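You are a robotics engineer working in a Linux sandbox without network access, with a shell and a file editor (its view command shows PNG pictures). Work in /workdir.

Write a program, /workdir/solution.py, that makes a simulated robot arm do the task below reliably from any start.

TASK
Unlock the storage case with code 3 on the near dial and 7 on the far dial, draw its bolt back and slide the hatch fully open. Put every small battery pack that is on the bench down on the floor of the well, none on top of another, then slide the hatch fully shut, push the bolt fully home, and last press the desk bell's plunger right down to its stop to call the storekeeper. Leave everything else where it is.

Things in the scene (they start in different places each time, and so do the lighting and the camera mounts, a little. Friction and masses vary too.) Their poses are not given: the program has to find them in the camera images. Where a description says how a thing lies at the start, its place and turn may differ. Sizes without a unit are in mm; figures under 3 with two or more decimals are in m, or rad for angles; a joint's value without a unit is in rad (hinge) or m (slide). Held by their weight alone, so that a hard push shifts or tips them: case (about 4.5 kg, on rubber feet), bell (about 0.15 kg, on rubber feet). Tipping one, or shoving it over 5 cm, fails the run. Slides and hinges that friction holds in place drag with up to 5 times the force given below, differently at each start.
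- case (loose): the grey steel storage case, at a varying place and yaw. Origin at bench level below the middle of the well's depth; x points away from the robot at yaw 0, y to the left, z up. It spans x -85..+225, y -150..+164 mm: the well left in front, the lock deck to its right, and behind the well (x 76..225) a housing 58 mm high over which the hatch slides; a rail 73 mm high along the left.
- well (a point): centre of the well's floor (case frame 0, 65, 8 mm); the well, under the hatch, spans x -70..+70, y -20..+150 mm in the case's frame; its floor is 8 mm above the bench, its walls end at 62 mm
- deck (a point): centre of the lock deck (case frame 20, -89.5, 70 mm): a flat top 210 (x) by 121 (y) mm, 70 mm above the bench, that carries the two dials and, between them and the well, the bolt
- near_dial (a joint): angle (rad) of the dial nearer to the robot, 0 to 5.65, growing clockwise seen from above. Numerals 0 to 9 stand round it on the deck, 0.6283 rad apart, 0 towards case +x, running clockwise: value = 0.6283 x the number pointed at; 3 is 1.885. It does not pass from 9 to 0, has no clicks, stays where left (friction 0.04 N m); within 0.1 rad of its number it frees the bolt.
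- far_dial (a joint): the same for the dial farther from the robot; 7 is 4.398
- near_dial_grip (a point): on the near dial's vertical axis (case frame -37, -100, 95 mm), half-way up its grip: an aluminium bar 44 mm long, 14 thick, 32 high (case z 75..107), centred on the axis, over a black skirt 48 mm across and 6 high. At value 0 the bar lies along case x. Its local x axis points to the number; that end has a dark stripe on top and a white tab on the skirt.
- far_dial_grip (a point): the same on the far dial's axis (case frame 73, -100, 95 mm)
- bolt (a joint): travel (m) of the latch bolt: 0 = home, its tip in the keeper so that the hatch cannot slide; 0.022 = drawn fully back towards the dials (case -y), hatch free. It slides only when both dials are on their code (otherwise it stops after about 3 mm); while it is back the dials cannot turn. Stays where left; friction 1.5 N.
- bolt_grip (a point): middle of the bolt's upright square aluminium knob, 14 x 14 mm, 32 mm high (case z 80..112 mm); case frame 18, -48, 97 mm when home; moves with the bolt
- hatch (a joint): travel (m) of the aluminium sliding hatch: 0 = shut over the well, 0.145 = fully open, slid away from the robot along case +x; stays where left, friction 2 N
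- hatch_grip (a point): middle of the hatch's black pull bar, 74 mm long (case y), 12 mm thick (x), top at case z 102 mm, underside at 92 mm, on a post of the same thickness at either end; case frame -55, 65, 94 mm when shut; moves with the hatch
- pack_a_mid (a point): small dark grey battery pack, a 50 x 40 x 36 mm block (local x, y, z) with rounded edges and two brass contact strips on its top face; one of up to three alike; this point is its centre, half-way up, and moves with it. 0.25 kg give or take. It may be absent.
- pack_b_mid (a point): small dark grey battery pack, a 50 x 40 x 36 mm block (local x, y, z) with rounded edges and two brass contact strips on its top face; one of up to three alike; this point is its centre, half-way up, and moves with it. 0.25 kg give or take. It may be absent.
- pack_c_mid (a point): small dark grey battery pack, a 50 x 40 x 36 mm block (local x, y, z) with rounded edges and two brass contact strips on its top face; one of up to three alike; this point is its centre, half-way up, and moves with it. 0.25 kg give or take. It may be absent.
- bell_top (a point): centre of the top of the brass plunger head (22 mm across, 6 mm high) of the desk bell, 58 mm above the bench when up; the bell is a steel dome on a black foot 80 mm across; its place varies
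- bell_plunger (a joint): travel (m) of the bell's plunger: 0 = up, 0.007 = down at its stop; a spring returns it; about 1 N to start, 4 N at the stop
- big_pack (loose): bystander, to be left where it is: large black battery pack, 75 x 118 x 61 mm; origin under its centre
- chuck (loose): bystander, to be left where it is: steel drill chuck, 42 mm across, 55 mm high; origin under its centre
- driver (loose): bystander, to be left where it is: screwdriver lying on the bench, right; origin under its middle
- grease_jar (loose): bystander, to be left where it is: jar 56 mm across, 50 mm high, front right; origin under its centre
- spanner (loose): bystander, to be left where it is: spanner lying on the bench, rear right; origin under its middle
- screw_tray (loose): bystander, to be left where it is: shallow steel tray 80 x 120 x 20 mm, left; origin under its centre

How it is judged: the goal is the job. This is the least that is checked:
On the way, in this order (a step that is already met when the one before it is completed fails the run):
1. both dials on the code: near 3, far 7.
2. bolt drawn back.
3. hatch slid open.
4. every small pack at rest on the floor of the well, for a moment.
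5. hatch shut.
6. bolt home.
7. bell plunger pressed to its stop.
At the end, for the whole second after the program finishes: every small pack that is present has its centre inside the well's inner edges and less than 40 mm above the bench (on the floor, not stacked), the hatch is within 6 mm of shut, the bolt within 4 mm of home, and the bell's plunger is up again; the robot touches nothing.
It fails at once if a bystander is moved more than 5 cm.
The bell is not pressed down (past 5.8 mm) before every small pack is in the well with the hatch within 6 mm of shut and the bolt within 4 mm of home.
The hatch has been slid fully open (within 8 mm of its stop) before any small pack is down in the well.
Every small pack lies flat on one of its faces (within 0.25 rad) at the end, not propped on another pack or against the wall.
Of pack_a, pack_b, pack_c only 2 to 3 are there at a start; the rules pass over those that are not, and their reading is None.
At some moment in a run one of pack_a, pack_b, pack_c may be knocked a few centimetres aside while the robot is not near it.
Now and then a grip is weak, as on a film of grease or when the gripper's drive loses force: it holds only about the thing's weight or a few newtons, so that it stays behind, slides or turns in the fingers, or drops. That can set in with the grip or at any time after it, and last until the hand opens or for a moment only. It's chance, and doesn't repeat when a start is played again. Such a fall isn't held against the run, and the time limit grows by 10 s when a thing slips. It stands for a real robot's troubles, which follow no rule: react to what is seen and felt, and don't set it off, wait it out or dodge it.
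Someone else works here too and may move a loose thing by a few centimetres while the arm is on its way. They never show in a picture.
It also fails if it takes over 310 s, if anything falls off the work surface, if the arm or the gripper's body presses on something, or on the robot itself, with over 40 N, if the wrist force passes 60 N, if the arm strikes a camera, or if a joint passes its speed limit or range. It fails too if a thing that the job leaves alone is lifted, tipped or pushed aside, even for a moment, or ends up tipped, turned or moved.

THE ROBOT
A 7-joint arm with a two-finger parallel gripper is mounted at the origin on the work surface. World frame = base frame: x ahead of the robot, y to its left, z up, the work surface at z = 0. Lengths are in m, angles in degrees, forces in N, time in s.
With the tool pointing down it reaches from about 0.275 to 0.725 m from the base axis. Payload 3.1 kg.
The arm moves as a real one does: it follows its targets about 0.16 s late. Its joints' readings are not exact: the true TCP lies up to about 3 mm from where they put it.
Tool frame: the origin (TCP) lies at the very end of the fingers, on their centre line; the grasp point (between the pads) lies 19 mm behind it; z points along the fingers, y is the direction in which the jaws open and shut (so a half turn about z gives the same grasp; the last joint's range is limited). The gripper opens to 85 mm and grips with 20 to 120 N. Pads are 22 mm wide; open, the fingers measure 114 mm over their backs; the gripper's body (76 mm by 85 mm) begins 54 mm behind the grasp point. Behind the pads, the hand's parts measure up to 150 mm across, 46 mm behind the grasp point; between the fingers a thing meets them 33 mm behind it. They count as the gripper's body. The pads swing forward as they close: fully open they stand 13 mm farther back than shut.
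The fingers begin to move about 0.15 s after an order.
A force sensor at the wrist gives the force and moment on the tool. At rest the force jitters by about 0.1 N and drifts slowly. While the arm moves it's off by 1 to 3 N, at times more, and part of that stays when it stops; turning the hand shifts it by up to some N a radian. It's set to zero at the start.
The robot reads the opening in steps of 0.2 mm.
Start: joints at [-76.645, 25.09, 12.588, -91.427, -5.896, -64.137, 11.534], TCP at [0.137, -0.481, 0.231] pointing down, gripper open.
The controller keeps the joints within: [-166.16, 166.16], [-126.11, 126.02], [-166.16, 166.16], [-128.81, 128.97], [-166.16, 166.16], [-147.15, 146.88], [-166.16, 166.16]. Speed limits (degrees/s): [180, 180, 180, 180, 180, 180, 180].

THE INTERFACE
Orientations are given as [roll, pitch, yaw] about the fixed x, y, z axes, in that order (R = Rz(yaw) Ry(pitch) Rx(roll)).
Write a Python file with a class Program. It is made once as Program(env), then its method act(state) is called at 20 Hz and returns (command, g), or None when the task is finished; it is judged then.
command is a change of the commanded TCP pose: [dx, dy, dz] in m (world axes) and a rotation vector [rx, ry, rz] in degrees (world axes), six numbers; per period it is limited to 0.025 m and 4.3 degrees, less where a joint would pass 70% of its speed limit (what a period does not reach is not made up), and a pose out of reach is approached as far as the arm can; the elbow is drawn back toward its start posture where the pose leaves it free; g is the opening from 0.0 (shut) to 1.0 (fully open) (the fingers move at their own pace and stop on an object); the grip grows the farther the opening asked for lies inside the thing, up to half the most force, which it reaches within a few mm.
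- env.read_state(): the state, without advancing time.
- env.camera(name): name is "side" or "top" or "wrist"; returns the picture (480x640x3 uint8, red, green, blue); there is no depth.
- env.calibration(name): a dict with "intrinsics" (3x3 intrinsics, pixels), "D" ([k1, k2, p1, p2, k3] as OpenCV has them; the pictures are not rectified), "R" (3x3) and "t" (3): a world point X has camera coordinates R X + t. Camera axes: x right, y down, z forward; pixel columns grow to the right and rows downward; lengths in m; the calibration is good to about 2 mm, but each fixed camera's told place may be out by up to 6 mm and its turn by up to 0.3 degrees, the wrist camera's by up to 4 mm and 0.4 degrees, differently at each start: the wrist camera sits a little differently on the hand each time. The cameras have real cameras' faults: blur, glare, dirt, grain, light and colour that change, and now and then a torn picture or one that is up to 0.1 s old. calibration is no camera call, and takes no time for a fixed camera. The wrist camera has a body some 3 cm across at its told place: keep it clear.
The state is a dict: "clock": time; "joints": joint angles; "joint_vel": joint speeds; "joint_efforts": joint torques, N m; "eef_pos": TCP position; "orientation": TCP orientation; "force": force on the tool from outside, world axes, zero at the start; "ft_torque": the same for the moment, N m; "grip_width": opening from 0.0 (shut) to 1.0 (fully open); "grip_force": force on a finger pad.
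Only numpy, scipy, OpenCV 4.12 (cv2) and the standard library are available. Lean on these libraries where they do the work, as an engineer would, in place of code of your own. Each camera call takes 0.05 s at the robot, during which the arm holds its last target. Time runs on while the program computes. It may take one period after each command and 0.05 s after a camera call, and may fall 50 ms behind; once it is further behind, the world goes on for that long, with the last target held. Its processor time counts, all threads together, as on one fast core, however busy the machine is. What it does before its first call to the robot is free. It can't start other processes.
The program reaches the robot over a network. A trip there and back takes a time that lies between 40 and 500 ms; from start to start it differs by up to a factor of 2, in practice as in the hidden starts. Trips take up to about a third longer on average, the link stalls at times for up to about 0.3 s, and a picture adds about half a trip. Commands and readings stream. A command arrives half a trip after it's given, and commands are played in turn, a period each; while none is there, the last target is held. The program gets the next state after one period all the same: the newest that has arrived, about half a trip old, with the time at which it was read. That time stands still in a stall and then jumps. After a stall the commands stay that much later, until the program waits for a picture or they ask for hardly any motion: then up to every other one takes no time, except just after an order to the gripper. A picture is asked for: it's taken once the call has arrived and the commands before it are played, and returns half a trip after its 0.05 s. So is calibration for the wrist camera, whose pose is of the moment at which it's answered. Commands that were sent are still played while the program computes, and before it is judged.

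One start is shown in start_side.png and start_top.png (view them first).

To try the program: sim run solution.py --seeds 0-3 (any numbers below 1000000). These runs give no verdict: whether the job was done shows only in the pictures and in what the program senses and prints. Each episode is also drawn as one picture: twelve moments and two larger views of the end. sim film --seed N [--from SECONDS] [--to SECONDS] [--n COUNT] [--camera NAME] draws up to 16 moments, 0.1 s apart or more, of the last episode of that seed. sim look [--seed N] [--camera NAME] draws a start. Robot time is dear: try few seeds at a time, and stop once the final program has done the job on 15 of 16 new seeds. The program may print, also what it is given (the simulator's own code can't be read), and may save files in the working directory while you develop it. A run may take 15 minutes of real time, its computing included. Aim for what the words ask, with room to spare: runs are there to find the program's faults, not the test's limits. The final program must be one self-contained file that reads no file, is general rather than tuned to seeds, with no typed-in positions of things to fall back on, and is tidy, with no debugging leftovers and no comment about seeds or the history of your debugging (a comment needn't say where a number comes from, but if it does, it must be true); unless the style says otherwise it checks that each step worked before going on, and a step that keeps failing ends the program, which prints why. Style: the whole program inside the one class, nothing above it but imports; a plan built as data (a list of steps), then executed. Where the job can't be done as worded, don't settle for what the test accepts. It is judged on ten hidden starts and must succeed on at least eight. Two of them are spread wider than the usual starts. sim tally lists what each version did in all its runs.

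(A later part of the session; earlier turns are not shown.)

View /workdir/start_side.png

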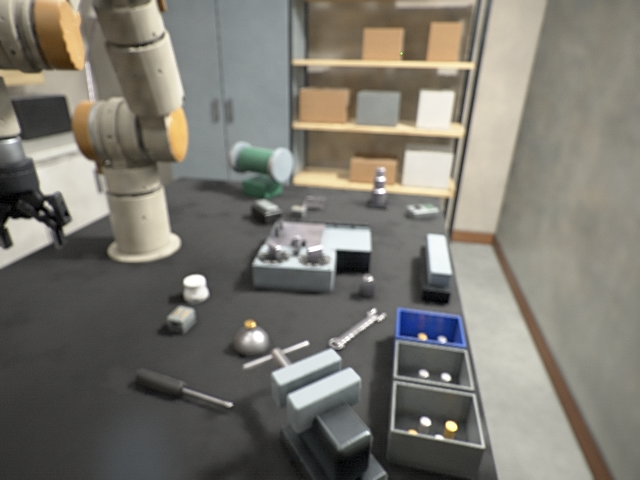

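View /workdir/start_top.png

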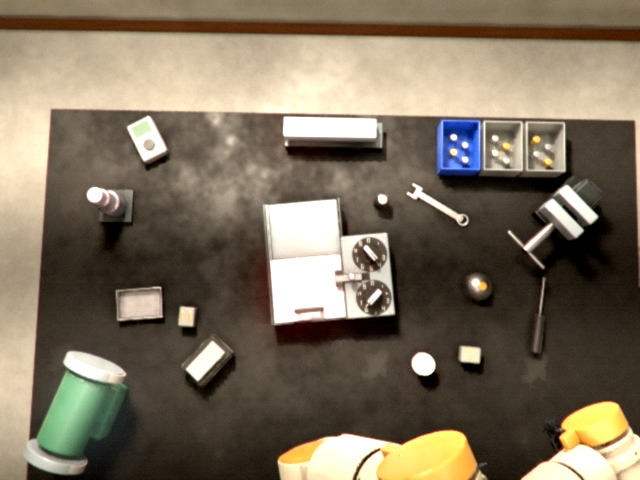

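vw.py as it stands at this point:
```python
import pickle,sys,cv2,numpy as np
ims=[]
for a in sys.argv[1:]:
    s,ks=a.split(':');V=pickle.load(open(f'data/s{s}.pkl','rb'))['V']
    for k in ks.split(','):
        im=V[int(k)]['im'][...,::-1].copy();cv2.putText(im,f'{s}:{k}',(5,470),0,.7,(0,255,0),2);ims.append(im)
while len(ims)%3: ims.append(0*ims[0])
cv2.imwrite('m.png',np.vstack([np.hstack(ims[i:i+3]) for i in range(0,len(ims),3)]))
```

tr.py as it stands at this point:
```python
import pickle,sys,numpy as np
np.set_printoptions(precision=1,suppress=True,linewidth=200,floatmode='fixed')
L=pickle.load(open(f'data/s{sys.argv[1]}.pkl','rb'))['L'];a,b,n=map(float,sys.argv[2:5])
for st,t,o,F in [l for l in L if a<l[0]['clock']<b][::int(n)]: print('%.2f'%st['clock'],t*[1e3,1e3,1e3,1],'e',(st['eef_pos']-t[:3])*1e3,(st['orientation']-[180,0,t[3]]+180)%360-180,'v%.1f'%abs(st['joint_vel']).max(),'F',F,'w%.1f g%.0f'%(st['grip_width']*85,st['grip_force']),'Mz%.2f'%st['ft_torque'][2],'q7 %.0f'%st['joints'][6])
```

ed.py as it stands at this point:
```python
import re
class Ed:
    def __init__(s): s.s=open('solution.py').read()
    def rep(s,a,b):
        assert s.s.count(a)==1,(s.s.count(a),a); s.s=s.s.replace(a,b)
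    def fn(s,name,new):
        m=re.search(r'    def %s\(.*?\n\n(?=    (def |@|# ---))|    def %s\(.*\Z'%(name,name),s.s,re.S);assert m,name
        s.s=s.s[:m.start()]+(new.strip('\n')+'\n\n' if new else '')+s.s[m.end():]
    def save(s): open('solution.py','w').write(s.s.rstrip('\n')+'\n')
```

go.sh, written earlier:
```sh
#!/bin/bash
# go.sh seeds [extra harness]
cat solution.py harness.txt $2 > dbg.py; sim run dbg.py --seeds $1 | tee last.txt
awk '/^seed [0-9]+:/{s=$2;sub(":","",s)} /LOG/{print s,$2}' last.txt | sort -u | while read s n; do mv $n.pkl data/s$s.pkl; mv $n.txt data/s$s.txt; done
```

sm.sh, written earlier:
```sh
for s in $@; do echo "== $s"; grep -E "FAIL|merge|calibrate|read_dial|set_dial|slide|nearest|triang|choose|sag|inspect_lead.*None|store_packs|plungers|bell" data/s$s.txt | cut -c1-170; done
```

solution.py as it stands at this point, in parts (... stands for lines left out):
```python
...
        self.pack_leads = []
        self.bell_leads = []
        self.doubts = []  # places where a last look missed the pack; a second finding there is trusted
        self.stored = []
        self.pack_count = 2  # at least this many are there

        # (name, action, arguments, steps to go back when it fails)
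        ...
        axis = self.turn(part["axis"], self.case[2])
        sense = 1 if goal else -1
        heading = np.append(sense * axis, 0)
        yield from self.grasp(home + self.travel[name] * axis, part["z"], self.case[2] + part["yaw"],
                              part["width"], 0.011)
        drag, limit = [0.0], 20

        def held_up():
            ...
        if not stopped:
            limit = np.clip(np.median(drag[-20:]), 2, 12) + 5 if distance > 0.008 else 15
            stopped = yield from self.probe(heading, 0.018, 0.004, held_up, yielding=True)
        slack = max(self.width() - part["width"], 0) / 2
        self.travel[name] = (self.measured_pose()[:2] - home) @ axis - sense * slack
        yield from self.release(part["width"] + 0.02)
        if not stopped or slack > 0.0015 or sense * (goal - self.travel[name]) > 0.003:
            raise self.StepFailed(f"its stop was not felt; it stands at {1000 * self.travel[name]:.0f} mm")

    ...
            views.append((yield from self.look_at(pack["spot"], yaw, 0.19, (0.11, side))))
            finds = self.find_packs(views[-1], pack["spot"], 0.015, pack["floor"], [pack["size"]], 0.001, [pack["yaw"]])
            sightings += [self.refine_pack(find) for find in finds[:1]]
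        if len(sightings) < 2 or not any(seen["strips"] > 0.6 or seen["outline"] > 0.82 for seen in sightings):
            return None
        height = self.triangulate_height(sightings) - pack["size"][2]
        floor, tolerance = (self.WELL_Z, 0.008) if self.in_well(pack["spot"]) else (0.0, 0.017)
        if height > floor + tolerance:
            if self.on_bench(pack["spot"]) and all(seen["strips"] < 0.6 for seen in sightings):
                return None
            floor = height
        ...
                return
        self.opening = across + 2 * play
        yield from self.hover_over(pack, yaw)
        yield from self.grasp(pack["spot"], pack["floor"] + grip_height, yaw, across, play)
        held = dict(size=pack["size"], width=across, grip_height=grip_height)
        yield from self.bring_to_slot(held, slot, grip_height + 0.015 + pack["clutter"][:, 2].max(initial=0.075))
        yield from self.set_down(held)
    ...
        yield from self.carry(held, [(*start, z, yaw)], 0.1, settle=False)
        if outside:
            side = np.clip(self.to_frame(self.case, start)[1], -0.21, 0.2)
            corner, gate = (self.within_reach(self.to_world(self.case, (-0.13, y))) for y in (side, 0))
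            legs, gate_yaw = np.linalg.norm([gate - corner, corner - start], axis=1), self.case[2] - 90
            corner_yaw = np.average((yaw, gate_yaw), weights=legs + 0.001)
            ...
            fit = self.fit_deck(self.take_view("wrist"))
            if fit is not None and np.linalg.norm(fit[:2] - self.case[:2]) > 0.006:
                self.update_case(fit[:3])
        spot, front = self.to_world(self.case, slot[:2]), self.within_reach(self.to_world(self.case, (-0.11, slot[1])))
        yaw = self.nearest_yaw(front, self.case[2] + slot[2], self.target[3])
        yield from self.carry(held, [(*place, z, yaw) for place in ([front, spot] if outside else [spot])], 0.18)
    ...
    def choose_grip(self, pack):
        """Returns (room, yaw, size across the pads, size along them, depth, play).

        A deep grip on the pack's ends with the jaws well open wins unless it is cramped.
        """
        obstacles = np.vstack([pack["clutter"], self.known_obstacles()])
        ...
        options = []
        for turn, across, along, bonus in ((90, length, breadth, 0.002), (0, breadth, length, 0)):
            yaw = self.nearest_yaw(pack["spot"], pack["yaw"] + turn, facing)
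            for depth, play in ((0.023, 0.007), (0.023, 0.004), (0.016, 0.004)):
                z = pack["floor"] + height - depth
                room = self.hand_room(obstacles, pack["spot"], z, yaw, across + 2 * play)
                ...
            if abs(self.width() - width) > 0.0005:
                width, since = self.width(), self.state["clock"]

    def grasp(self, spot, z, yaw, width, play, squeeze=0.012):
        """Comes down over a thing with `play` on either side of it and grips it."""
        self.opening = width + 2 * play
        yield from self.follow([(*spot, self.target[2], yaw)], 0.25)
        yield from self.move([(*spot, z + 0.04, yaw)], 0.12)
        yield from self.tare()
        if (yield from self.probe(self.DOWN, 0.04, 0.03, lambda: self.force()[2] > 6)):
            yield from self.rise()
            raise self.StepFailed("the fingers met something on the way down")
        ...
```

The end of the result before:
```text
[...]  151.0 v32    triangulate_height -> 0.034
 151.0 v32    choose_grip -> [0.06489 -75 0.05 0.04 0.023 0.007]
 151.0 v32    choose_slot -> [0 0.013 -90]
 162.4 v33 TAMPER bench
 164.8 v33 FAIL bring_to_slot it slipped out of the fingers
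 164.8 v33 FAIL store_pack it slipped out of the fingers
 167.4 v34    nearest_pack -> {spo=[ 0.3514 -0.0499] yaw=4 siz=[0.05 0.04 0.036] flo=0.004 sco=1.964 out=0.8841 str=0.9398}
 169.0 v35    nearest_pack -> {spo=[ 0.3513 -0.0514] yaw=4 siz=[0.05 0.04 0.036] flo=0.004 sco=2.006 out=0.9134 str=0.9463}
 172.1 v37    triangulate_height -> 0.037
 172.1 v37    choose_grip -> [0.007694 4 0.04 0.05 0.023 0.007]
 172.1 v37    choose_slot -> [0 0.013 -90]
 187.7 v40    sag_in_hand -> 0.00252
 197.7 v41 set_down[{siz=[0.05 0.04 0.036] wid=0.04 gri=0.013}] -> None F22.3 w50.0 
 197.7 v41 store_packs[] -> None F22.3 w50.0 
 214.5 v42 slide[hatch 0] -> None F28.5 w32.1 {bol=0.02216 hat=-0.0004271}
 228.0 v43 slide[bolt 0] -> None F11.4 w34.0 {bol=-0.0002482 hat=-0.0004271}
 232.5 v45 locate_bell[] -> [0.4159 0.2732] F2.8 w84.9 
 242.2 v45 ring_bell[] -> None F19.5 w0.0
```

```bash
cd /workdir; python3 vw.py 1:16,18,23,33 2:25,26,27,35,41; python3 tr.py 1 201.5 207.5 4
```

View /workdir/m.png

```text
201.58 [ 615.1 -136.7   94.0    7.5] e [-0.2  0.1  0.2] [0.0 0.0 0.0] v1.2 F [-0.3 -0.4 -0.6] w36.1 g0 Mz0.09 q7 -3
201.78 [ 615.1 -136.7   94.0    7.5] e [-0.7  0.2 -0.3] [0.0 0.1 0.0] v0.9 F [0.2 0.0 0.1] w36.1 g0 Mz0.10 q7 -3
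201.98 [ 615.1 -136.7   94.0    7.5] e [-1.5  0.4 -0.8] [0.0 0.2 0.0] v0.9 F [ 0.2  0.0 -0.1] w36.1 g0 Mz0.10 q7 -3
202.18 [ 615.1 -136.7   94.0    7.5] e [-0.8  0.2 -0.5] [0.0 0.1 0.0] v1.2 F [ 0.3  0.2 -0.0] w36.1 g0 Mz0.11 q7 -3
202.38 [ 615.1 -136.7   94.0    7.5] e [-0.3  0.1 -0.2] [0.0 0.0 0.0] v0.7 F [ 0.2  0.1 -0.3] w19.3 g0 Mz0.09 q7 -3
202.58 [ 615.1 -136.7   94.0    7.5] e [-0.1  0.1  0.2] [0.0 0.0 0.0] v1.2 F [-1.6  0.6 -1.1] w12.3 g62 Mz0.10 q7 -3
202.78 [ 615.1 -136.7   94.0    7.5] e [-0.1  0.1  0.1] [0.0 0.0 0.0] v0.6 F [-1.1  1.1  2.7] w12.3 g62 Mz0.10 q7 -3
202.97 [ 615.0 -135.7   94.1    7.5] e [ 0.1 -0.9  0.0] [0.0 0.0 0.0] v0.6 F [-1.7  1.6  4.5] w12.3 g62 Mz0.10 q7 -4
203.18 [ 614.7 -133.8   94.1    7.5] e [ 0.4 -2.9 -0.0] [0.0 0.0 0.0] v0.6 F [-1.9  1.6  4.7] w12.3 g62 Mz0.11 q7 -4
203.38 [ 614.4 -131.8   94.2    7.5] e [ 0.7 -4.8 -0.1] [ 0.0  0.0 -0.0] v0.7 F [-1.6  1.4  4.5] w12.3 g62 Mz0.11 q7 -4
203.58 [ 614.1 -129.8   94.2    7.5] e [ 1.0 -6.7 -0.1] [-0.1 -0.0 -0.0] v1.0 F [-2.1 -2.0  3.6] w12.3 g62 Mz0.09 q7 -4
203.78 [ 613.7 -127.8   94.3    7.5] e [ 1.2 -7.2 -0.2] [-0.1  0.0 -0.0] v1.3 F [-4.6 -3.2  5.4] w12.3 g62 Mz0.11 q7 -4
203.98 [ 613.3 -125.9   94.4    7.5] e [ 1.4 -7.5 -0.4] [-0.1  0.0 -0.0] v1.2 F [-5.8 -3.6 10.3] w12.3 g63 Mz0.11 q7 -3
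204.18 [ 612.9 -123.9   94.5    7.5] e [ 1.6 -7.8 -0.6] [-0.1  0.1 -0.0] v1.2 F [-6.1 -3.7 17.3] w12.3 g64 Mz0.13 q7 -3
204.38 [ 612.5 -121.9   94.8    7.5] e [ 1.9 -8.2 -1.0] [-0.2  0.1 -0.0] v1.1 F [-7.0 -3.9 24.2] w12.3 g65 Mz0.11 q7 -3
204.58 [ 612.0 -120.0   95.1    7.5] e [ 2.0 -8.1 -1.2] [-0.1  0.1 -0.0] v1.1 F [-6.2 -3.7 22.2] w12.3 g65 Mz0.11 q7 -3
204.78 [ 611.6 -118.0   95.3    7.5] e [ 2.1 -7.9 -1.5] [-0.1  0.0 -0.0] v1.1 F [-5.7 -3.8 20.6] w12.3 g64 Mz0.09 q7 -3
204.97 [ 611.4 -117.1   95.6    7.5] e [ 2.1 -6.7 -1.7] [-0.1  0.0 -0.0] v1.1 F [-4.7 -3.5 18.2] w12.3 g64 Mz0.10 q7 -3
205.18 [ 611.3 -117.1   95.8    7.5] e [ 1.9 -4.4 -1.8] [-0.1  0.0 -0.0] v1.1 F [-3.9 -3.4 16.1] w12.3 g64 Mz0.09 q7 -3
205.38 [ 611.2 -117.1   95.9    7.5] e [ 1.7 -2.3 -2.0] [-0.1  0.0  0.0] v0.9 F [-2.8 -3.4 14.4] w12.3 g64 Mz0.08 q7 -3
205.58 [ 611.1 -117.0   96.1    7.5] e [ 1.6 -1.4 -2.1] [-0.0 -0.0  0.0] v0.5 F [-2.0 -3.1 11.1] w12.3 g63 Mz0.10 q7 -3
205.78 [ 611.0 -116.3   96.2    7.5] e [ 1.7 -1.8 -2.2] [-0.0 -0.0 -0.0] v0.3 F [-1.2 -3.0  9.6] w12.3 g63 Mz0.10 q7 -3
205.98 [ 610.8 -115.5   96.3    7.5] e [ 1.8 -2.3 -2.3] [-0.0 -0.0 -0.0] v0.3 F [-0.9 -3.2  8.1] w12.3 g63 Mz0.11 q7 -3
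206.18 [ 610.7 -114.7   96.4    7.5] e [ 1.8 -2.3 -2.3] [ 0.0 -0.0  0.0] v0.4 F [-0.3 -3.2  7.6] w12.3 g63 Mz0.08 q7 -3
206.38 [ 610.6 -114.0   96.5    7.5] e [ 1.8 -2.3 -2.4] [ 0.0 -0.0  0.0] v0.2 F [-0.3 -3.1  7.0] w12.3 g63 Mz0.12 q7 -3
206.58 [ 610.5 -113.2   96.6    7.5] e [ 1.8 -2.3 -2.5] [ 0.0 -0.0  0.0] v0.5 F [ 0.1 -2.9  6.2] w12.3 g63 Mz0.10 q7 -2
206.78 [ 610.4 -112.4   96.6    7.5] e [ 1.8 -2.3 -2.5] [ 0.0 -0.0  0.0] v0.4 F [ 0.5 -3.7  5.4] w12.3 g62 Mz0.09 q7 -2
206.98 [ 610.3 -111.8   96.7    7.5] e [ 1.8 -2.8 -2.5] [-0.0 -0.1  0.0] v1.2 F [ 4.6 -7.7 -3.5] w12.3 g61 Mz0.09 q7 -2
207.18 [ 610.3 -111.8   96.7    7.5] e [ 1.7 -2.7 -2.4] [-0.1 -0.1 -0.0] v0.3 F [ 5.9 -9.5 -6.4] w12.3 g61 Mz0.09 q7 -2
207.38 [ 610.3 -111.8   96.7    7.5] e [ 1.3 -2.0 -2.6] [-0.0 -0.1 -0.1] v5.3 F [ 1.7 -2.5  0.1] w15.8 g1 Mz0.11 q7 -2
```

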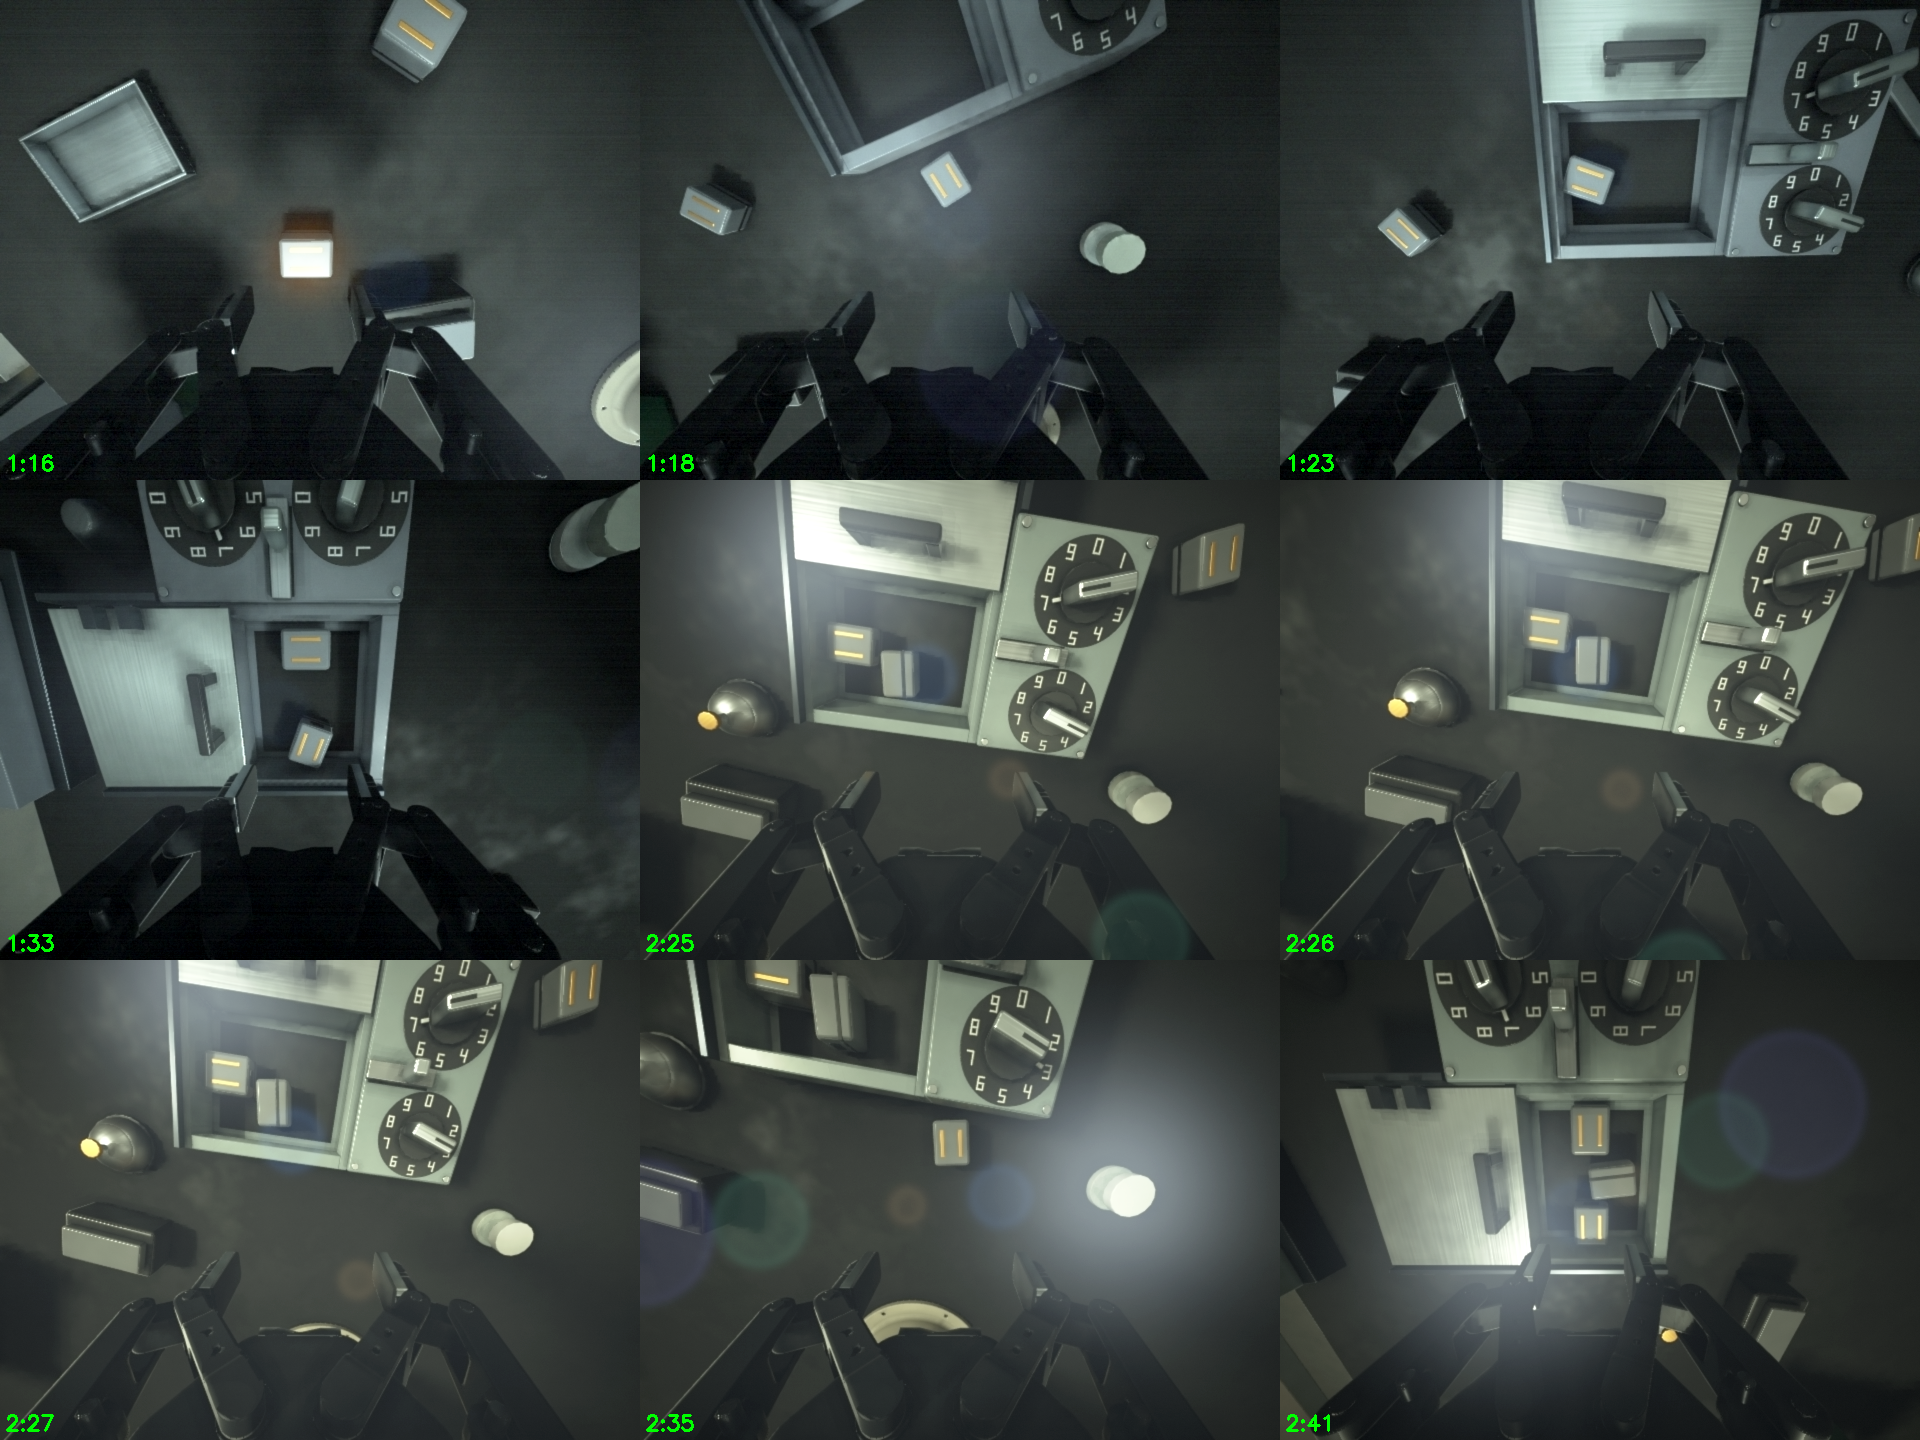

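```bash
cd /workdir; python3 - <<'E'
from ed import Ed
e=Ed()
e.rep('''        slack = max(self.width() - part["width"], 0) / 2
        self.travel[name] = (self.measured_pose()[:2] - home) @ axis - sense * slack
        yield from self.release(part["width"] + 0.02)
        if not stopped or slack > 0.0015 or sense''','''        if self.width() > part["width"] + 0.001:  # the grip gave way: a fresh one shows where the slide is
            stopped = False
            yield from self.set_opening(min(self.width() + 0.015, self.STROKE))
            yield from self.set_opening(0.0)
        self.travel[name] = (self.measured_pose()[:2] - home) @ axis
        yield from self.release(part["width"] + 0.02)
        if not stopped or sense''')
e.rep('''        yield from self.grasp(home + self.travel[name] * axis, part["z"], self.case[2] + part["yaw"],
                              part["width"], 0.011)
''','''        yaw = self.nearest_yaw(home, self.case[2] + part["yaw"], self.target[3])
        yield from self.grasp(home + self.travel[name] * axis, part["z"], yaw, part["width"], 0.011)
''')
e.rep('''play, squeeze=0.012):''','''play, squeeze=0.012, cramped=False):''')
e.rep('''        yield from self.follow([(*spot, self.target[2], yaw)], 0.25)
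        yield from self.move([(*spot, z + 0.04, yaw)], 0.12)''','''        descent, speed = (0.06, 0.007) if cramped else (0.04, 0.03)
        yield from self.follow([(*spot, self.target[2], yaw)], 0.25)
        yield from self.move([(*spot, z + descent, yaw)], 0.12)''')
e.rep("self.probe(self.DOWN, 0.04, 0.03,","self.probe(self.DOWN, descent, speed,")
e.rep('''        yield from self.grasp(pack["spot"], pack["floor"] + grip_height, yaw, across, play)
''','''        self.grips_tried.append((*pack["spot"], across))
        yield from self.grasp(pack["spot"], pack["floor"] + grip_height, yaw, across, play, cramped=room < 0.001)
''')
e.rep('''            for depth, play in ((''','''            bonus -= 0.005 * self.times_near(self.grips_tried, np.append(pack["spot"], across), 0.003)
            for depth, play in ((''')
e.rep("wins unless it is cramped.","wins unless it is cramped or has failed.")
e.rep('''        self.stored = []
''','''        self.grips_tried = []  # (x, y, size across the pads)
        self.stored = []
''')
e.rep('''        if len(sightings) < 2 or not any(seen["strips"] > 0.6 or seen["outline"] > 0.82 for seen in sightings):
            return None
''','''        certain = self.in_well(pack["spot"]) or any(seen["strips"] > 0.6 for seen in sightings)
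        if len(sightings) < 2 or not (certain or any(seen["outline"] > 0.8 for seen in sightings)):
            return None
''')
e.rep('''            if self.on_bench(pack["spot"]) and all(seen["strips"] < 0.6 for seen in sightings):''','''            if not certain:''')
e.rep('''corner, gate = (self.within_reach(self.to_world(self.case, (-0.13, y))) for y in (side, 0))''','''corner, gate = map(self.within_reach, self.to_world(self.case, [(-0.15, side), (-0.13, 0)]))''')
e.rep("(-0.11, slot[1])","(-0.13, slot[1])")
e.save()
E
cat > weak.txt <<'E'
    todo=['dial','hatch'];left=0;n=0
    def tamper(s,r):
        if r is None or s.case is None: return r
        x,y=s.to_frame(s.case,s.state['eef_pos'][:2])
        s.n=s.n+1 if s.state['grip_force']>30 else 0
        if s.todo and not s.left and ((s.todo[0]=='dial' and s.n>35) or (s.todo[0]=='hatch' and s.n>5 and y>0 and x>0)):
            s.ev('TAMPER '+s.todo.pop(0));s.left=1
        if s.left and s.opening>.02: s.left=0
        return (r[0],.026/.085) if s.left else r
E
./go.sh 3 weak.txt; ./go.sh 24,25; bash sm.sh 3 24 25
```

```bash
cd /workdir; sed -n 1,420p solution.py; awk 'length>120' solution.py; wc -l solution.py
```

```text
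seed 3: ran (68.26 s, 2.55 s of it while the program computed)
  peaks (forces smoothed over 0.04 s; joint_speed as a share of its limit): {'wrist_N': 11.28, 'joint_speed': 0.43}; upsets: ['pack_a was moved 25 mm at 5.6 s', 'pack_c knocked at 31.5 s']
  printed:
    Trying again to set the near dial to 3: its pointer cannot be made out.
    Trying again to set the near dial to 3: its pointer cannot be made out.
    Trying again to set the near dial to 3: its pointer cannot be made out.
    Giving up: could not set the near dial to 3: its pointer cannot be made out.
    LOG data/r_242747
seed 3 drawn, picture: /workdir/pics/film_13_3.png
1 run
seed 24: ran (255.59 s, 3.25 s of it while the program computed)
  peaks (forces smoothed over 0.04 s; joint_speed as a share of its limit): {'wrist_N': 35.64, 'joint_speed': 0.46}; upsets: ['pack_b knocked at 25.7 s', 'pack_a was moved 35 mm at 105.4 s']
  printed:
    Looking for the pack again: it is no longer seen in its place.
    Done: every step passed its check.
    LOG data/r_737601
seed 25: ran (225.9 s, 2.8 s of it while the program computed)
  peaks (forces smoothed over 0.04 s; joint_speed as a share of its limit): {'wrist_N': 37.69, 'joint_speed': 0.48}
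  printed:
    LOG data/r_023121
    Done: every step passed its check.
    LOG data/r_023121
seed 24 drawn, picture: /workdir/pics/film_15_24.png
seed 25 drawn, picture: /workdir/pics/film_15_25.png
2 run
== 3
  11.7 v5     merge -> [[ 0.5244 -0.3157] [ 0.4061 -0.3287]]
  11.7 v5     merge -> [[0.6194 0.2422]]
  20.7 v8  calibrate_wrist[] -> None F4.1 w84.9 [[ 0.0801  0.0069 -0.1409] [-0.5842  1.0616]]
  20.7 v8  read_dial[0] -> 269 F0.0 w84.9 
  27.6 v8  TAMPER dial
  39.9 v12 FAIL read_dial its pointer cannot be made out
  39.9 v12 FAIL set_dial its pointer cannot be made out
  49.1 v16 FAIL read_dial its pointer cannot be made out
  49.1 v16 FAIL set_dial its pointer cannot be made out
  57.9 v20 FAIL read_dial its pointer cannot be made out
  57.9 v20 FAIL set_dial its pointer cannot be made out
  66.8 v24 FAIL read_dial its pointer cannot be made out
  66.8 v24 FAIL set_dial its pointer cannot be made out
== 24
  12.9 v5     merge -> [[ 0.5131 -0.2821] [0.332  0.3941] [0.5447 0.3323]]
  12.9 v5     merge -> [[ 0.3914 -0.4242] [0.4157 0.5523] [0.5494 0.2922]]
  22.5 v8  calibrate_wrist[] -> None F5.2 w84.9 [[ 0.0771  0.0101 -0.1443] [-0.9452 -1.7084]]
  22.5 v8  read_dial[0] -> 206 F0.0 w84.9 
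  37.8 v10 read_dial[0] -> 107.5 F1.4 w36.1 
  37.8 v10 set_dial[0 3] -> None F37.2 w36.1 
  37.8 v10 read_dial[1] -> 76 F0.0 w36.1 
  53.9 v11 read_dial[1] -> 251.5 F1.5 w36.1 
  53.9 v11 set_dial[1 7] -> None F15.6 w36.1 
  66.6 v12 slide[bolt 0.022] -> None F18.2 w34.0 {bol=0.02211 hat=0}
  84.0 v13 slide[hatch 0.145] -> None F20.6 w32.1 {bol=0.02211 hat=0.1459}
  86.7 v14    nearest_pack -> {spo=[ 0.5089 -0.2857] yaw=128 siz=[0.05 0.04 0.036] flo=0.004 sco=1.975 out=0.9798 str=0.8976}
  90.5 v16    triangulate_height -> 0.035
  90.5 v16    choose_grip -> [0.0197 -52 0.04 0.05 0.023 0.007]
  90.5 v16    choose_slot -> [0 0.119 -90]
 106.4 v19    sag_in_hand -> 0.022
 119.4 v20 set_down[{siz=[0.05 0.04 0.036] wid=0.04 gri=0.013}] -> None F16.8 w50.0 
 123.1 v21    nearest_pack -> {spo=[0.3554 0.3218] yaw=120 siz=[0.05 0.04 0.036] flo=0.004 sco=0.7377 out=0.7377 str=0.03578}
 125.0 v22    nearest_pack -> {spo=[0.3561 0.3193] yaw=119 siz=[0.05 0.04 0.036] flo=0.004 sco=0.9785 out=0.9785 str=1.713e-17}
 128.6 v24    triangulate_height -> 0.035
 128.6 v24    choose_grip -> [0.002738 29 0.05 0.04 0.023 0.007]
 128.6 v24    choose_slot -> [0 0.011 -90]
 132.0 v25 FAIL hover_over it is no longer seen in its place
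 132.0 v25 FAIL store_pack it is no longer seen in its place
 134.4 v26    nearest_pack -> {spo=[0.3559 0.3193] yaw=119 siz=[0.05 0.04 0.036] flo=0.004 sco=0.9781 out=0.9781 str=0}
 137.7 v28    triangulate_height -> 0.032
 137.7 v28    choose_grip -> [0.02576 29 0.05 0.04 0.023 0.007]
 137.7 v28    choose_slot -> [0 0.011 -90]
 153.7 v31    sag_in_hand -> 0.022
 166.8 v32 set_down[{siz=[0.05 0.04 0.036] wid=0.05 gri=0.013}] -> None F16.1 w59.9 
 170.0 v33    nearest_pack -> {spo=[0.5177 0.3128] yaw=3 siz=[0.05 0.04 0.036] flo=0.004 sco=0.973 out=0.973 str=0.1074}
 172.1 v34    nearest_pack -> {spo=[0.5157 0.3108] yaw=3 siz=[0.05 0.04 0.036] flo=0.004 sco=0.9822 out=0.9822 str=0.2176}
 175.9 v36    triangulate_height -> 0.034
 175.9 v36    choose_grip -> [0.1812 -87 0.05 0.04 0.023 0.007]
 175.9 v36    choose_slot -> [0 0.063 -90]
 194.2 v39    sag_in_hand -> 0.022
 207.6 v40 set_down[{siz=[0.05 0.04 0.036] wid=0.05 gri=0.013}] -> None F18.6 w59.9 
 207.6 v40 store_packs[] -> None F22.2 w59.9 
 224.2 v41 slide[hatch 0] -> None F32.2 w32.1 {bol=0.02211 hat=0.0005469}
 237.9 v42 slide[bolt 0] -> None F25.2 w34.0 {bol=-0.0002223 hat=0.0005469}
 244.3 v45 locate_bell[] -> [ 0.3859 -0.4277] F3.2 w84.9 
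 254.1 v45 ring_bell[] -> None F16.8 w0.0 
== 25
  12.1 v5     merge -> [[ 0.4267 -0.243 ] [ 0.503  -0.2861] [0.5344 0.2357]]
  12.1 v5     merge -> [[0.6154 0.3202]]
  20.6 v8  calibrate_wrist[] -> None F2.2 w84.9 [[ 0.0816  0.0093 -0.142 ] [ 0.2057 -0.4923]]
  20.6 v8  read_dial[0] -> 229 F0.0 w84.9 
  33.1 v9  read_dial[0] -> 106.5 F1.5 w36.1 
  33.1 v9  set_dial[0 3] -> None F29.5 w36.1 
  33.1 v9  read_dial[1] -> 135 F0.0 w36.1 
  45.4 v10 read_dial[1] -> 252 F1.9 w36.1 
  45.4 v10 set_dial[1 7] -> None F22.3 w36.1 
  58.2 v11 slide[bolt 0.022] -> None F19.5 w34.0 {bol=0.02257 hat=0}
  75.4 v12 slide[hatch 0.145] -> None F22.5 w32.1 {bol=0.02257 hat=0.1454}
  78.1 v13    nearest_pack -> {spo=[ 0.4254 -0.2458] yaw=58 siz=[0.05 0.04 0.036] flo=0.004 sco=2.092 out=0.9629 str=0.9646}
  81.5 v15    triangulate_height -> 0.038
  81.5 v15    choose_grip -> [0.01656 -122 0.04 0.05 0.023 0.007]
  81.5 v15    choose_slot -> [0 0.119 -90]
  97.8 v18    sag_in_hand -> 0.00126
 107.5 v19 set_down[{siz=[0.05 0.04 0.036] wid=0.04 gri=0.013}] -> None F17.0 w50.0 
 110.3 v20    nearest_pack -> {spo=[ 0.5013 -0.2903] yaw=172 siz=[0.05 0.04 0.036] flo=0.004 sco=2.091 out=0.97 str=0.9607}
 113.9 v22    triangulate_height -> 0.036
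 113.9 v22    choose_grip -> [0.0928 -98 0.05 0.04 0.023 0.007]
 113.9 v22    choose_slot -> [0 0.011 -90]
 129.9 v25    sag_in_hand -> 0.00126
 139.4 v26 set_down[{siz=[0.05 0.04 0.036] wid=0.05 gri=0.013}] -> None F17.8 w59.9 
 142.4 v27    nearest_pack -> {spo=[0.5374 0.2317] yaw=2 siz=[0.05 0.04 0.036] flo=0.004 sco=2.049 out=0.9267 str=0.961}
 146.6 v29    triangulate_height -> 0.036
 146.6 v29    choose_grip -> [-0.01058 -88 0.05 0.04 0.023 0.007]
 146.6 v29    choose_slot -> [0 0.061 -90]
 170.7 v32    sag_in_hand -> 0.00126
 180.2 v33 set_down[{siz=[0.05 0.04 0.036] wid=0.05 gri=0.013}] -> None F11.3 w59.9 
 180.2 v33 store_packs[] -> None F17.8 w59.9 
 196.9 v34 slide[hatch 0] -> None F38.3 w32.1 {bol=0.02257 hat=0.000163}
 209.9 v35 slide[bolt 0] -> None F11.5 w34.0 {bol=0.0002213 hat=0.000163}
 214.7 v37 locate_bell[] -> [0.6164 0.3172] F3.9 w84.9 
 224.4 v37 ring_bell[] -> None F13.3 w0.0
```

```text
import cv2
import numpy as np
from scipy import ndimage
from scipy.optimize import least_squares
from scipy.spatial import cKDTree
from scipy.spatial.transform import Rotation


class Program:
    """Unlocks the case, stores the battery packs in it, shuts it and rings the bell.

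    Lengths are in m and angles in degrees. A frame is (x, y, yaw) on the bench and a
    pose of the downward-pointing hand is (x, y, z, yaw). Whatever moves the robot is a
    generator that yields one command per period.
    """

    class StepFailed(Exception):
        """A step's check showed that it did not work."""

    # Robot
    PERIOD = 0.05
    STROKE = 0.085
    REACH = (0.29, 0.7)
    YAW_RANGE = (-130, 155)  # about the hand's bearing from the base
    TRAVEL_Z = 0.15
    DOWN = np.array([0.0, 0.0, -1.0])
    FULL_SWEEP = (-65, -38, 0, 38, 65)  # bearings from which the wrist camera sees all of the bench
    ATTEMPTS = 4

    # Case, in its own frame
    DIALS = np.array([[-0.037, -0.1], [0.073, -0.1]])
    DISC_RADIUS = 0.045  # the dark disc that carries a dial's numerals
    DECK_Z = 0.07
    WELL_X, WELL_Y, WELL_Z = (-0.07, 0.07), (-0.02, 0.15), 0.008
    SLIDES = {
        "bolt": dict(grip=(0.018, -0.048), z=0.094, axis=(0, -1), yaw=0, width=0.014),
        "hatch": dict(grip=(-0.055, 0.065), z=0.084, axis=(1, 0), yaw=-90, width=0.012),
    }
    BODY, DECK = (-0.085, 0.225, -0.029, 0.164), (-0.085, 0.125, -0.15, -0.029)
    OPEN_CASE = (  # outlines (x from, x to, y from, y to) and their heights
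        (BODY, 0.062), (WELL_X + WELL_Y, 0.062), (DECK, DECK_Z),
        ((-0.085, 0.225, 0.156, 0.164), 0.073),  # rail
        ((0.07, 0.225, -0.025, 0.155), 0.068),  # hatch
        ((0.084, 0.096, 0.028, 0.102), 0.102),  # pull bar
        ((-0.06, 0.096, -0.123, -0.063), 0.112),  # dials and bolt knob
    )

    # Packs and bell
    PACK = (0.05, 0.04, 0.036)
    PACK_ON_SIDE = ((0.05, 0.036, 0.04), (0.04, 0.036, 0.05))
    BELL_Z = 0.058
    BELL_STROKE = 0.007

    def __init__(self, env):
        self.env = env
        self.lens = {name: env.calibration(name) for name in ("top", "wrist")}
        self.state = env.read_state()
        self.target = self.measured_pose()
        self.target_rotation = self.measured_rotation()
        self.opening = self.STROKE

        wrist, hand = self.lens["wrist"], self.target_rotation.as_matrix()
        self.mount_rotation = wrist["R"] @ hand
        self.mount_offset = hand.T @ (-wrist["R"].T @ wrist["t"] - self.target[:3])
        self.force_bias = np.zeros(2)  # the sensor's error that turns with the hand
        self.force_zero = np.zeros(3)

        self.case = None
        self.deck_views = []  # (view, case frame) since the hand last touched a dial
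        self.travel = {"bolt": 0.0, "hatch": 0.0}
        self.pack_leads = []
        self.bell_leads = []
        self.doubts = []  # places where a last look missed the pack; a second finding there is trusted
        self.grips_tried = []  # (x, y, size across the pads)
        self.stored = []
        self.pack_count = 2  # at least this many are there

        # (name, action, arguments, steps to go back when it fails)
        plan = [
            ("find the case", self.find_case, (), 0),
            ("survey the bench", self.survey, ((-55, -25, 25, 55), [self.PACK]), 0),
            ("calibrate the wrist", self.calibrate_wrist, (), 0),
            ("set the near dial to 3", self.set_dial, (0, 3), 0),
            ("set the far dial to 7", self.set_dial, (1, 7), 0),
            ("draw the bolt", self.slide, ("bolt", 0.022), 2),
            ("open the hatch", self.slide, ("hatch", 0.145), 1),
            ("store the packs", self.store_packs, (), 0),
            ("shut the hatch", self.slide, ("hatch", 0.0), 0),
            ("push the bolt home", self.slide, ("bolt", 0.0), 1),
            ("ring the bell", self.ring_bell, (), 0),
        ]
        self.commands = self.execute(plan)

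    def act(self, state):
        self.state = state
        return next(self.commands, None)

    def execute(self, plan):
        failures = [0] * len(plan)
        index = 0
        while index < len(plan):
            name, action, arguments, back = plan[index]
            try:
                yield from action(*arguments)
                index += 1
            except self.StepFailed as reason:
                failures[index] += 1
                if failures[index] == self.ATTEMPTS:
                    print(f"Giving up: could not {name}: {reason}.")
                    return
                print(f"Trying again to {name}: {reason}.")
                index -= back
        print("Done: every step passed its check.")

    # ------------------------------------------------------------------ steps

    def find_case(self):
        """Matches the case's plan view against the overhead picture."""
        yield from self.hold(0.1)
        res, middle = 0.004, np.array([0.07, 0.0])
        bench = (np.mean(self.REACH), 0, 0)
        image = self.rectify(self.take_view("top"), "grey", bench, self.DECK_Z, 0.56, res)
        matches = []
        for yaw in range(-60, 61, 2):
            points = self.turn(self.grid(0.2, res), -yaw) + middle
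            shape = (self.box_distance(points, self.BODY) < 0) | (self.box_distance(points, self.DECK) < 0)
            for dial in self.DIALS:
                shape &= np.linalg.norm(points - dial, axis=-1) > self.DISC_RADIUS
            score, offset = self.peak(self.correlate(image, shape), res)
            matches.append((score, *(bench[:2] + offset - self.turn(middle, yaw)), yaw))
        score, *frame = max(matches)
        if score < 0.4:
            raise self.StepFailed("nothing in the overhead picture looks like it")
        self.case = np.array(frame)

    def survey(self, bearings, sizes):
        """Sweeps the wrist camera over the bench and notes what may be a pack or the bell."""
        if abs(self.bearing(self.target) - bearings[-1]) < abs(self.bearing(self.target) - bearings[0]):
            bearings = bearings[::-1]
        self.opening = self.STROKE
        packs, bells = self.find_packs(self.take_view("top"), (0.3, 0), 0.7, 0.0, [self.PACK], 0.0025), []
        for bearing in bearings:
            spot = self.turn((0.54, 0), bearing)
            view = yield from self.look_at(spot, bearing, 0.28)
            packs += self.find_packs(view, spot, 0.33, 0.0, sizes, 0.0025)
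            bells += self.find_plungers(view, spot, 0.33, 0.002)
        self.pack_leads, self.bell_leads = self.merge(packs), self.merge(bells)

    def calibrate_wrist(self):
        """Views the deck from three sides: errors that turn with the hand are the wrist's."""
        yaws, places, heights, forces = [], [], [], []
        self.deck_views = []
        for side in (90, 0, -90):
            heights.append((yield from self.look_at_deck(self.case[2] + side)))
            yaws.append(self.target[3])
            places.append(self.to_world(self.case, self.DIALS.mean(0)))
            forces.append(self.state["force"][:2])
        model = np.vstack([np.hstack([np.eye(2), self.turn(np.eye(2), yaw).T]) for yaw in yaws])
        solution = np.linalg.lstsq(model, np.ravel(places), rcond=None)[0]
        if np.abs(model @ solution - np.ravel(places)).max() > 0.0025:
            raise self.StepFailed("the views of the deck disagree")
        self.mount_offset -= np.array([solution[2], -solution[3], -np.mean(heights)])
        self.force_bias = np.linalg.lstsq(model, np.ravel(forces), rcond=None)[0][2:]

    def set_dial(self, dial, number):
        goal = 36.0 * number
        for strokes_left in (3, 2, 1, 0):
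            angle = yield from self.read_dial(dial)
            if abs(angle - goal) < 3.0:
                return
            if strokes_left:
                yield from self.turn_dial(dial, angle, goal)
        raise self.StepFailed(f"it points at {angle / 36:.2f}")

    def slide(self, name, goal):
        """Takes a slide's grip between the pads and pushes it until its stop is felt."""
        part = self.SLIDES[name]
        yield from self.look_at_deck(self.case[2] + part["yaw"])
        self.deck_views = []
        home = self.to_world(self.case, part["grip"])
        axis = self.turn(part["axis"], self.case[2])
        sense = 1 if goal else -1
        heading = np.append(sense * axis, 0)
        yaw = self.nearest_yaw(home, self.case[2] + part["yaw"], self.target[3])
        yield from self.grasp(home + self.travel[name] * axis, part["z"], yaw, part["width"], 0.011)
        drag, limit = [0.0], 20

        def held_up():
            drag.append(-self.force() @ heading)
            return drag[-1] > limit or abs(self.width() - part["width"]) > 0.006

        stopped = False
        distance = abs(goal - self.travel[name]) - 0.002
        for length, speed in ((min(distance, 0.02), 0.01), (distance - 0.02, 0.05)):
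            if length > 0.001 and not stopped:
                stopped = yield from self.probe(heading, length, speed, held_up, yielding=True)
        if not stopped:
            limit = np.clip(np.median(drag[-20:]), 2, 12) + 5 if distance > 0.008 else 15
            stopped = yield from self.probe(heading, 0.018, 0.004, held_up, yielding=True)
        if self.width() > part["width"] + 0.001:  # the grip gave way: a fresh one shows where the slide is
            stopped = False
            yield from self.set_opening(min(self.width() + 0.015, self.STROKE))
            yield from self.set_opening(0.0)
        self.travel[name] = (self.measured_pose()[:2] - home) @ axis
        yield from self.release(part["width"] + 0.02)
        if not stopped or sense * (goal - self.travel[name]) > 0.003:
            raise self.StepFailed(f"its stop was not felt; it stands at {1000 * self.travel[name]:.0f} mm")

    def store_packs(self):
        """Stores packs until all three are in, or a fresh survey finds no more."""
        dismissed, surveyed, mishaps = [], False, 0
        while len(self.stored) < 3:
            if not self.pack_leads:
                if surveyed:
                    break
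                yield from self.survey(self.FULL_SWEEP, [self.PACK, *self.PACK_ON_SIDE])
                surveyed = True
                continue
            spot = self.pack_leads.pop(0)
            visits = self.times_near(dismissed, spot, 0.015)
            if visits >= 2:
                continue
            # Facing outwards keeps the hand away from the tall things at the bench's ends.
            pack = yield from self.inspect_lead(spot, 1.3 * self.bearing(spot) + np.copysign(45 * visits, spot[1]))
            if pack is None:
                dismissed.append(spot)
                continue
            surveyed = False
            self.pack_count = max(self.pack_count, len(self.stored) + 1)
            try:
                yield from self.store_pack(pack)
            except self.StepFailed as reason:
                self.pack_leads.insert(0, self.target[:2].copy())
                mishaps += 1
                if mishaps == self.ATTEMPTS:
                    raise
                print(f"Looking for the pack again: {reason}.")
        if len(self.stored) < self.pack_count:
            raise self.StepFailed(f"only {len(self.stored)} of at least {self.pack_count} can be found")

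    def ring_bell(self):
        """Presses with shut fingers, feeling first the plunger's spring and then its stop."""
        spot = yield from self.locate_bell()
        yaw = self.target[3]
        self.opening = 0.0
        yield from self.follow([(*spot, self.target[2], yaw), (*spot, self.BELL_Z + 0.03, yaw)], 0.2)
        yield from self.move([(*spot, self.BELL_Z + 0.005, yaw)], 0.05)
        yield from self.tare()
        depths = []

        def at_stop():
            if self.force()[2] > 1.2:
                depths.append(self.BELL_Z - self.measured_pose()[2])
            return self.force()[2] > 7

        pressed = yield from self.probe(self.DOWN, 0.018, 0.003, at_stop)
        yield from self.move([(*spot, self.TRAVEL_Z, yaw)], 0.12)
        if not pressed or np.ptp(depths) < 0.002 or abs(depths[-1] - self.BELL_STROKE) > 0.0045:
            raise self.StepFailed("the plunger was not felt to go down to its stop")

    # ------------------------------------------------------------ parts of steps

    def look_at_deck(self, yaw):
        """Updates the case's frame; returns how much too high the deck appears."""
        for swing, z in ((0, self.TRAVEL_Z), (35, 0.17), (-35, 0.19)):
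            view = yield from self.look_at(self.to_world(self.case, self.DIALS.mean(0)), yaw + swing, z)
            fit = self.fit_deck(view)
            if fit is not None:
                self.update_case(fit[:3])
                self.deck_views.append((view, fit))
                return fit[3]
        raise self.StepFailed("the lock deck cannot be made out")

    def update_case(self, frame):
        for pack in self.stored:
            pack["spot"] = self.to_world(frame, self.to_frame(self.case, pack["spot"]))
            pack["yaw"] += frame[2] - self.case[2]
        self.case = frame

    def read_dial(self, dial):
        """Adds views of the deck until one direction of the dial stands out."""
        angles = np.arange(-18, 342, 0.5)
        for _ in range(4):
            if self.deck_views:
                score = sum(self.score_dial(view, fit, dial, angles) for view, fit in self.deck_views)
                angle = angles[score.argmax()]
                rival = score[np.abs(self.wrap(angles - angle)) > 25].max()
                if score.max() > max(2 * rival, 0.4):
                    return angle
            yield from self.look_at_deck(self.target[3] - np.copysign(60, self.target[3]))
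        raise self.StepFailed("its pointer cannot be made out")

    def turn_dial(self, dial, angle, goal):
        """Turns a dial towards the goal, as far as the last joint allows in one grip."""
        spot = self.to_world(self.case, self.DIALS[dial])
        low, high = self.yaw_limits(spot)
        strokes = [(yaw, np.clip(yaw + angle - goal, low, high))
                   for yaw in self.yaw_options(spot, self.case[2] - angle)]
        start, end = min(strokes, key=lambda s: (-round(abs(s[1] - s[0])), abs(s[0] - self.target[3])))
        self.deck_views = []
        yield from self.grasp(spot, 0.085, start, 0.014, 0.012, squeeze=0.002)
        yaws = self.trajectory([(*self.target[:3], end)], 0.1, 45)[:, 3]
        for yaw in np.pad(yaws, (0, 20), "edge"):
            yield self.command((*(self.target[:3] + self.give()), yaw))
            if abs(self.measured_pose()[3] - end) < 1.0:
                break
        yield from self.release(0.036)

    def inspect_lead(self, spot, yaw):
        """Looks closely near a spot; returns the unstored pack there, if there is one.

        A view from above gives its place. Two more from the sides confirm it, and give
        its height and the things that stand round it.
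        """
        self.opening = self.STROKE
        for _ in range(2):
            above = yield from self.look_at(spot, yaw, 0.16, (0.07, 0))
            pack = self.nearest_pack(above, spot)
            if pack is None:
                return None
            if np.linalg.norm(pack["spot"] - spot) < 0.02:
                break
            spot = pack["spot"]
        views, sightings = [above], [pack]
        for side in (0.045, -0.045):
            views.append((yield from self.look_at(pack["spot"], yaw, 0.19, (0.11, side))))
            finds = self.find_packs(views[-1], pack["spot"], 0.015, pack["floor"], [pack["size"]], 0.001, [pack["yaw"]])
            sightings += [self.refine_pack(find) for find in finds[:1]]
        certain = self.in_well(pack["spot"]) or any(seen["strips"] > 0.6 for seen in sightings)
        if len(sightings) < 2 or not (certain or any(seen["outline"] > 0.8 for seen in sightings)):
            return None
        height = self.triangulate_height(sightings) - pack["size"][2]
        floor, tolerance = (self.WELL_Z, 0.008) if self.in_well(pack["spot"]) else (0.0, 0.017)
        if height > floor + tolerance:
            if not certain:
                return None
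            floor = height
        pixel = self.project(above, pack["spot"][None], pack["floor"] + pack["size"][2])
        pack.update(spot=self.unproject(above, pixel, floor + pack["size"][2])[0], floor=floor)
        return dict(pack, clutter=self.find_clutter(views, pack))

    def store_pack(self, pack):
        room, yaw, across, along, depth, play = self.choose_grip(pack)
        grip_height = pack["size"][2] - depth
        slot = self.choose_slot(across, along, self.WELL_Z + grip_height)
        if pack["floor"] == self.WELL_Z:
            in_place = abs(self.to_frame(self.case, pack["spot"])[1] - slot[1]) < 0.007
            if in_place or room < 0.003 or len(self.stored) == 2:
                self.stored.append(pack)  # it lies flat in the well, and is best left there
                return
        self.opening = across + 2 * play
        yield from self.hover_over(pack, yaw)
        self.grips_tried.append((*pack["spot"], across))
        yield from self.grasp(pack["spot"], pack["floor"] + grip_height, yaw, across, play, cramped=room < 0.001)
        held = dict(size=pack["size"], width=across, grip_height=grip_height)
        yield from self.bring_to_slot(held, slot, grip_height + 0.015 + pack["clutter"][:, 2].max(initial=0.075))
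        yield from self.set_down(held)

    def hover_over(self, pack, yaw):
        """Takes a last look from just above a pack, in case it has been moved meanwhile."""
        spot, top = pack["spot"], pack["floor"] + pack["size"][2]
        yield from self.follow([(*spot, self.TRAVEL_Z, yaw)], 0.25)
        yield from self.move([(*spot, top + 0.06, yaw)], 0.15)
        finds = self.find_packs(self.take_view("wrist"), spot, 0.004, pack["floor"], [pack["size"]], 0.001,
                                [pack["yaw"]])
        if not finds and not self.times_near(self.doubts, spot, 0.004):
            self.doubts.append(spot)
            yield from self.rise()
            raise self.StepFailed("it is no longer seen in its place")

    def carry(self, held, poses, speed, settle=True):
        if (yield from (self.move if settle else self.follow)(poses, speed, lambda: self.has_lost(held))):
            yield from self.move([self.measured_pose()], 0.2)
            yield from self.rise()
            raise self.StepFailed("it slipped out of the fingers")

    def bring_to_slot(self, held, slot, z):
        """Carries a pack round the case's corner and in from the front, clear of the lock."""
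        start, yaw = self.target[:2], self.target[3]
        outside = not self.in_well(start)
        yield from self.carry(held, [(*start, z, yaw)], 0.1, settle=False)
        if outside:
            side = np.clip(self.to_frame(self.case, start)[1], -0.21, 0.2)
            corner, gate = map(self.within_reach, self.to_world(self.case, [(-0.15, side), (-0.13, 0)]))
            legs, gate_yaw = np.linalg.norm([gate - corner, corner - start], axis=1), self.case[2] - 90
            corner_yaw = np.average((yaw, gate_yaw), weights=legs + 0.001)
            yield from self.carry(held, [(*corner, z, corner_yaw), (*gate, z, gate_yaw)], 0.22)
            fit = self.fit_deck(self.take_view("wrist"))
            if fit is not None and np.linalg.norm(fit[:2] - self.case[:2]) > 0.006:
                self.update_case(fit[:3])
        spot, front = self.to_world(self.case, slot[:2]), self.within_reach(self.to_world(self.case, (-0.13, slot[1])))
        yaw = self.nearest_yaw(front, self.case[2] + slot[2], self.target[3])
        yield from self.carry(held, [(*place, z, yaw) for place in ([front, spot] if outside else [spot])], 0.18)

    def set_down(self, held):
        """Lowers a pack until the floor is felt, lets go and checks that it lies there."""
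        spot, yaw, down = self.target[:2], self.target[3], self.WELL_Z + held["grip_height"]
        yield from self.carry(held, [(*spot, down + 0.026, yaw)], 0.09)
        landing = down + self.sag_in_hand(held) + 0.003
        yield from self.tare()
        for z, speed in ((landing, 0.006), (down - 0.005, 0.003)):
            if (yield from self.probe(self.DOWN, self.target[2] - z, speed,
                                      lambda: self.force()[2] > 3.5 or self.has_lost(held))):
                break
        landed = self.measured_pose()[2] < landing + 0.002
        yield from self.release(held["width"] + 0.01)
        view = yield from self.look_at(spot, yaw, self.TRAVEL_Z, (0.08, 0))
        finds = self.find_packs(view, spot, 0.005, self.WELL_Z, [held["size"]], 0.001, (yaw, yaw + 90))
        if not (landed and finds):
            raise self.StepFailed("it may not lie where it was set down")
        self.stored.append(finds[0])

    def locate_bell(self):
        """Returns the plunger's place once two views agree. They are oblique, to avoid glare."""
        self.opening = self.STROKE
        for spot in self.bell_leads[:3]:
            seen = []
            for ahead, side in ((0.08, 0.16), (0.08, -0.16), (0.17, -0.1), (0.17, 0.1), (0.0, 0.1), (0.0, -0.1)):
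                view = yield from self.look_at(spot, self.bearing(spot), 0.24, (ahead, np.sign(spot[1]) * side))
                for plunger in self.find_plungers(view, spot, 0.09, 0.001)[:2]:
926 solution.py
```

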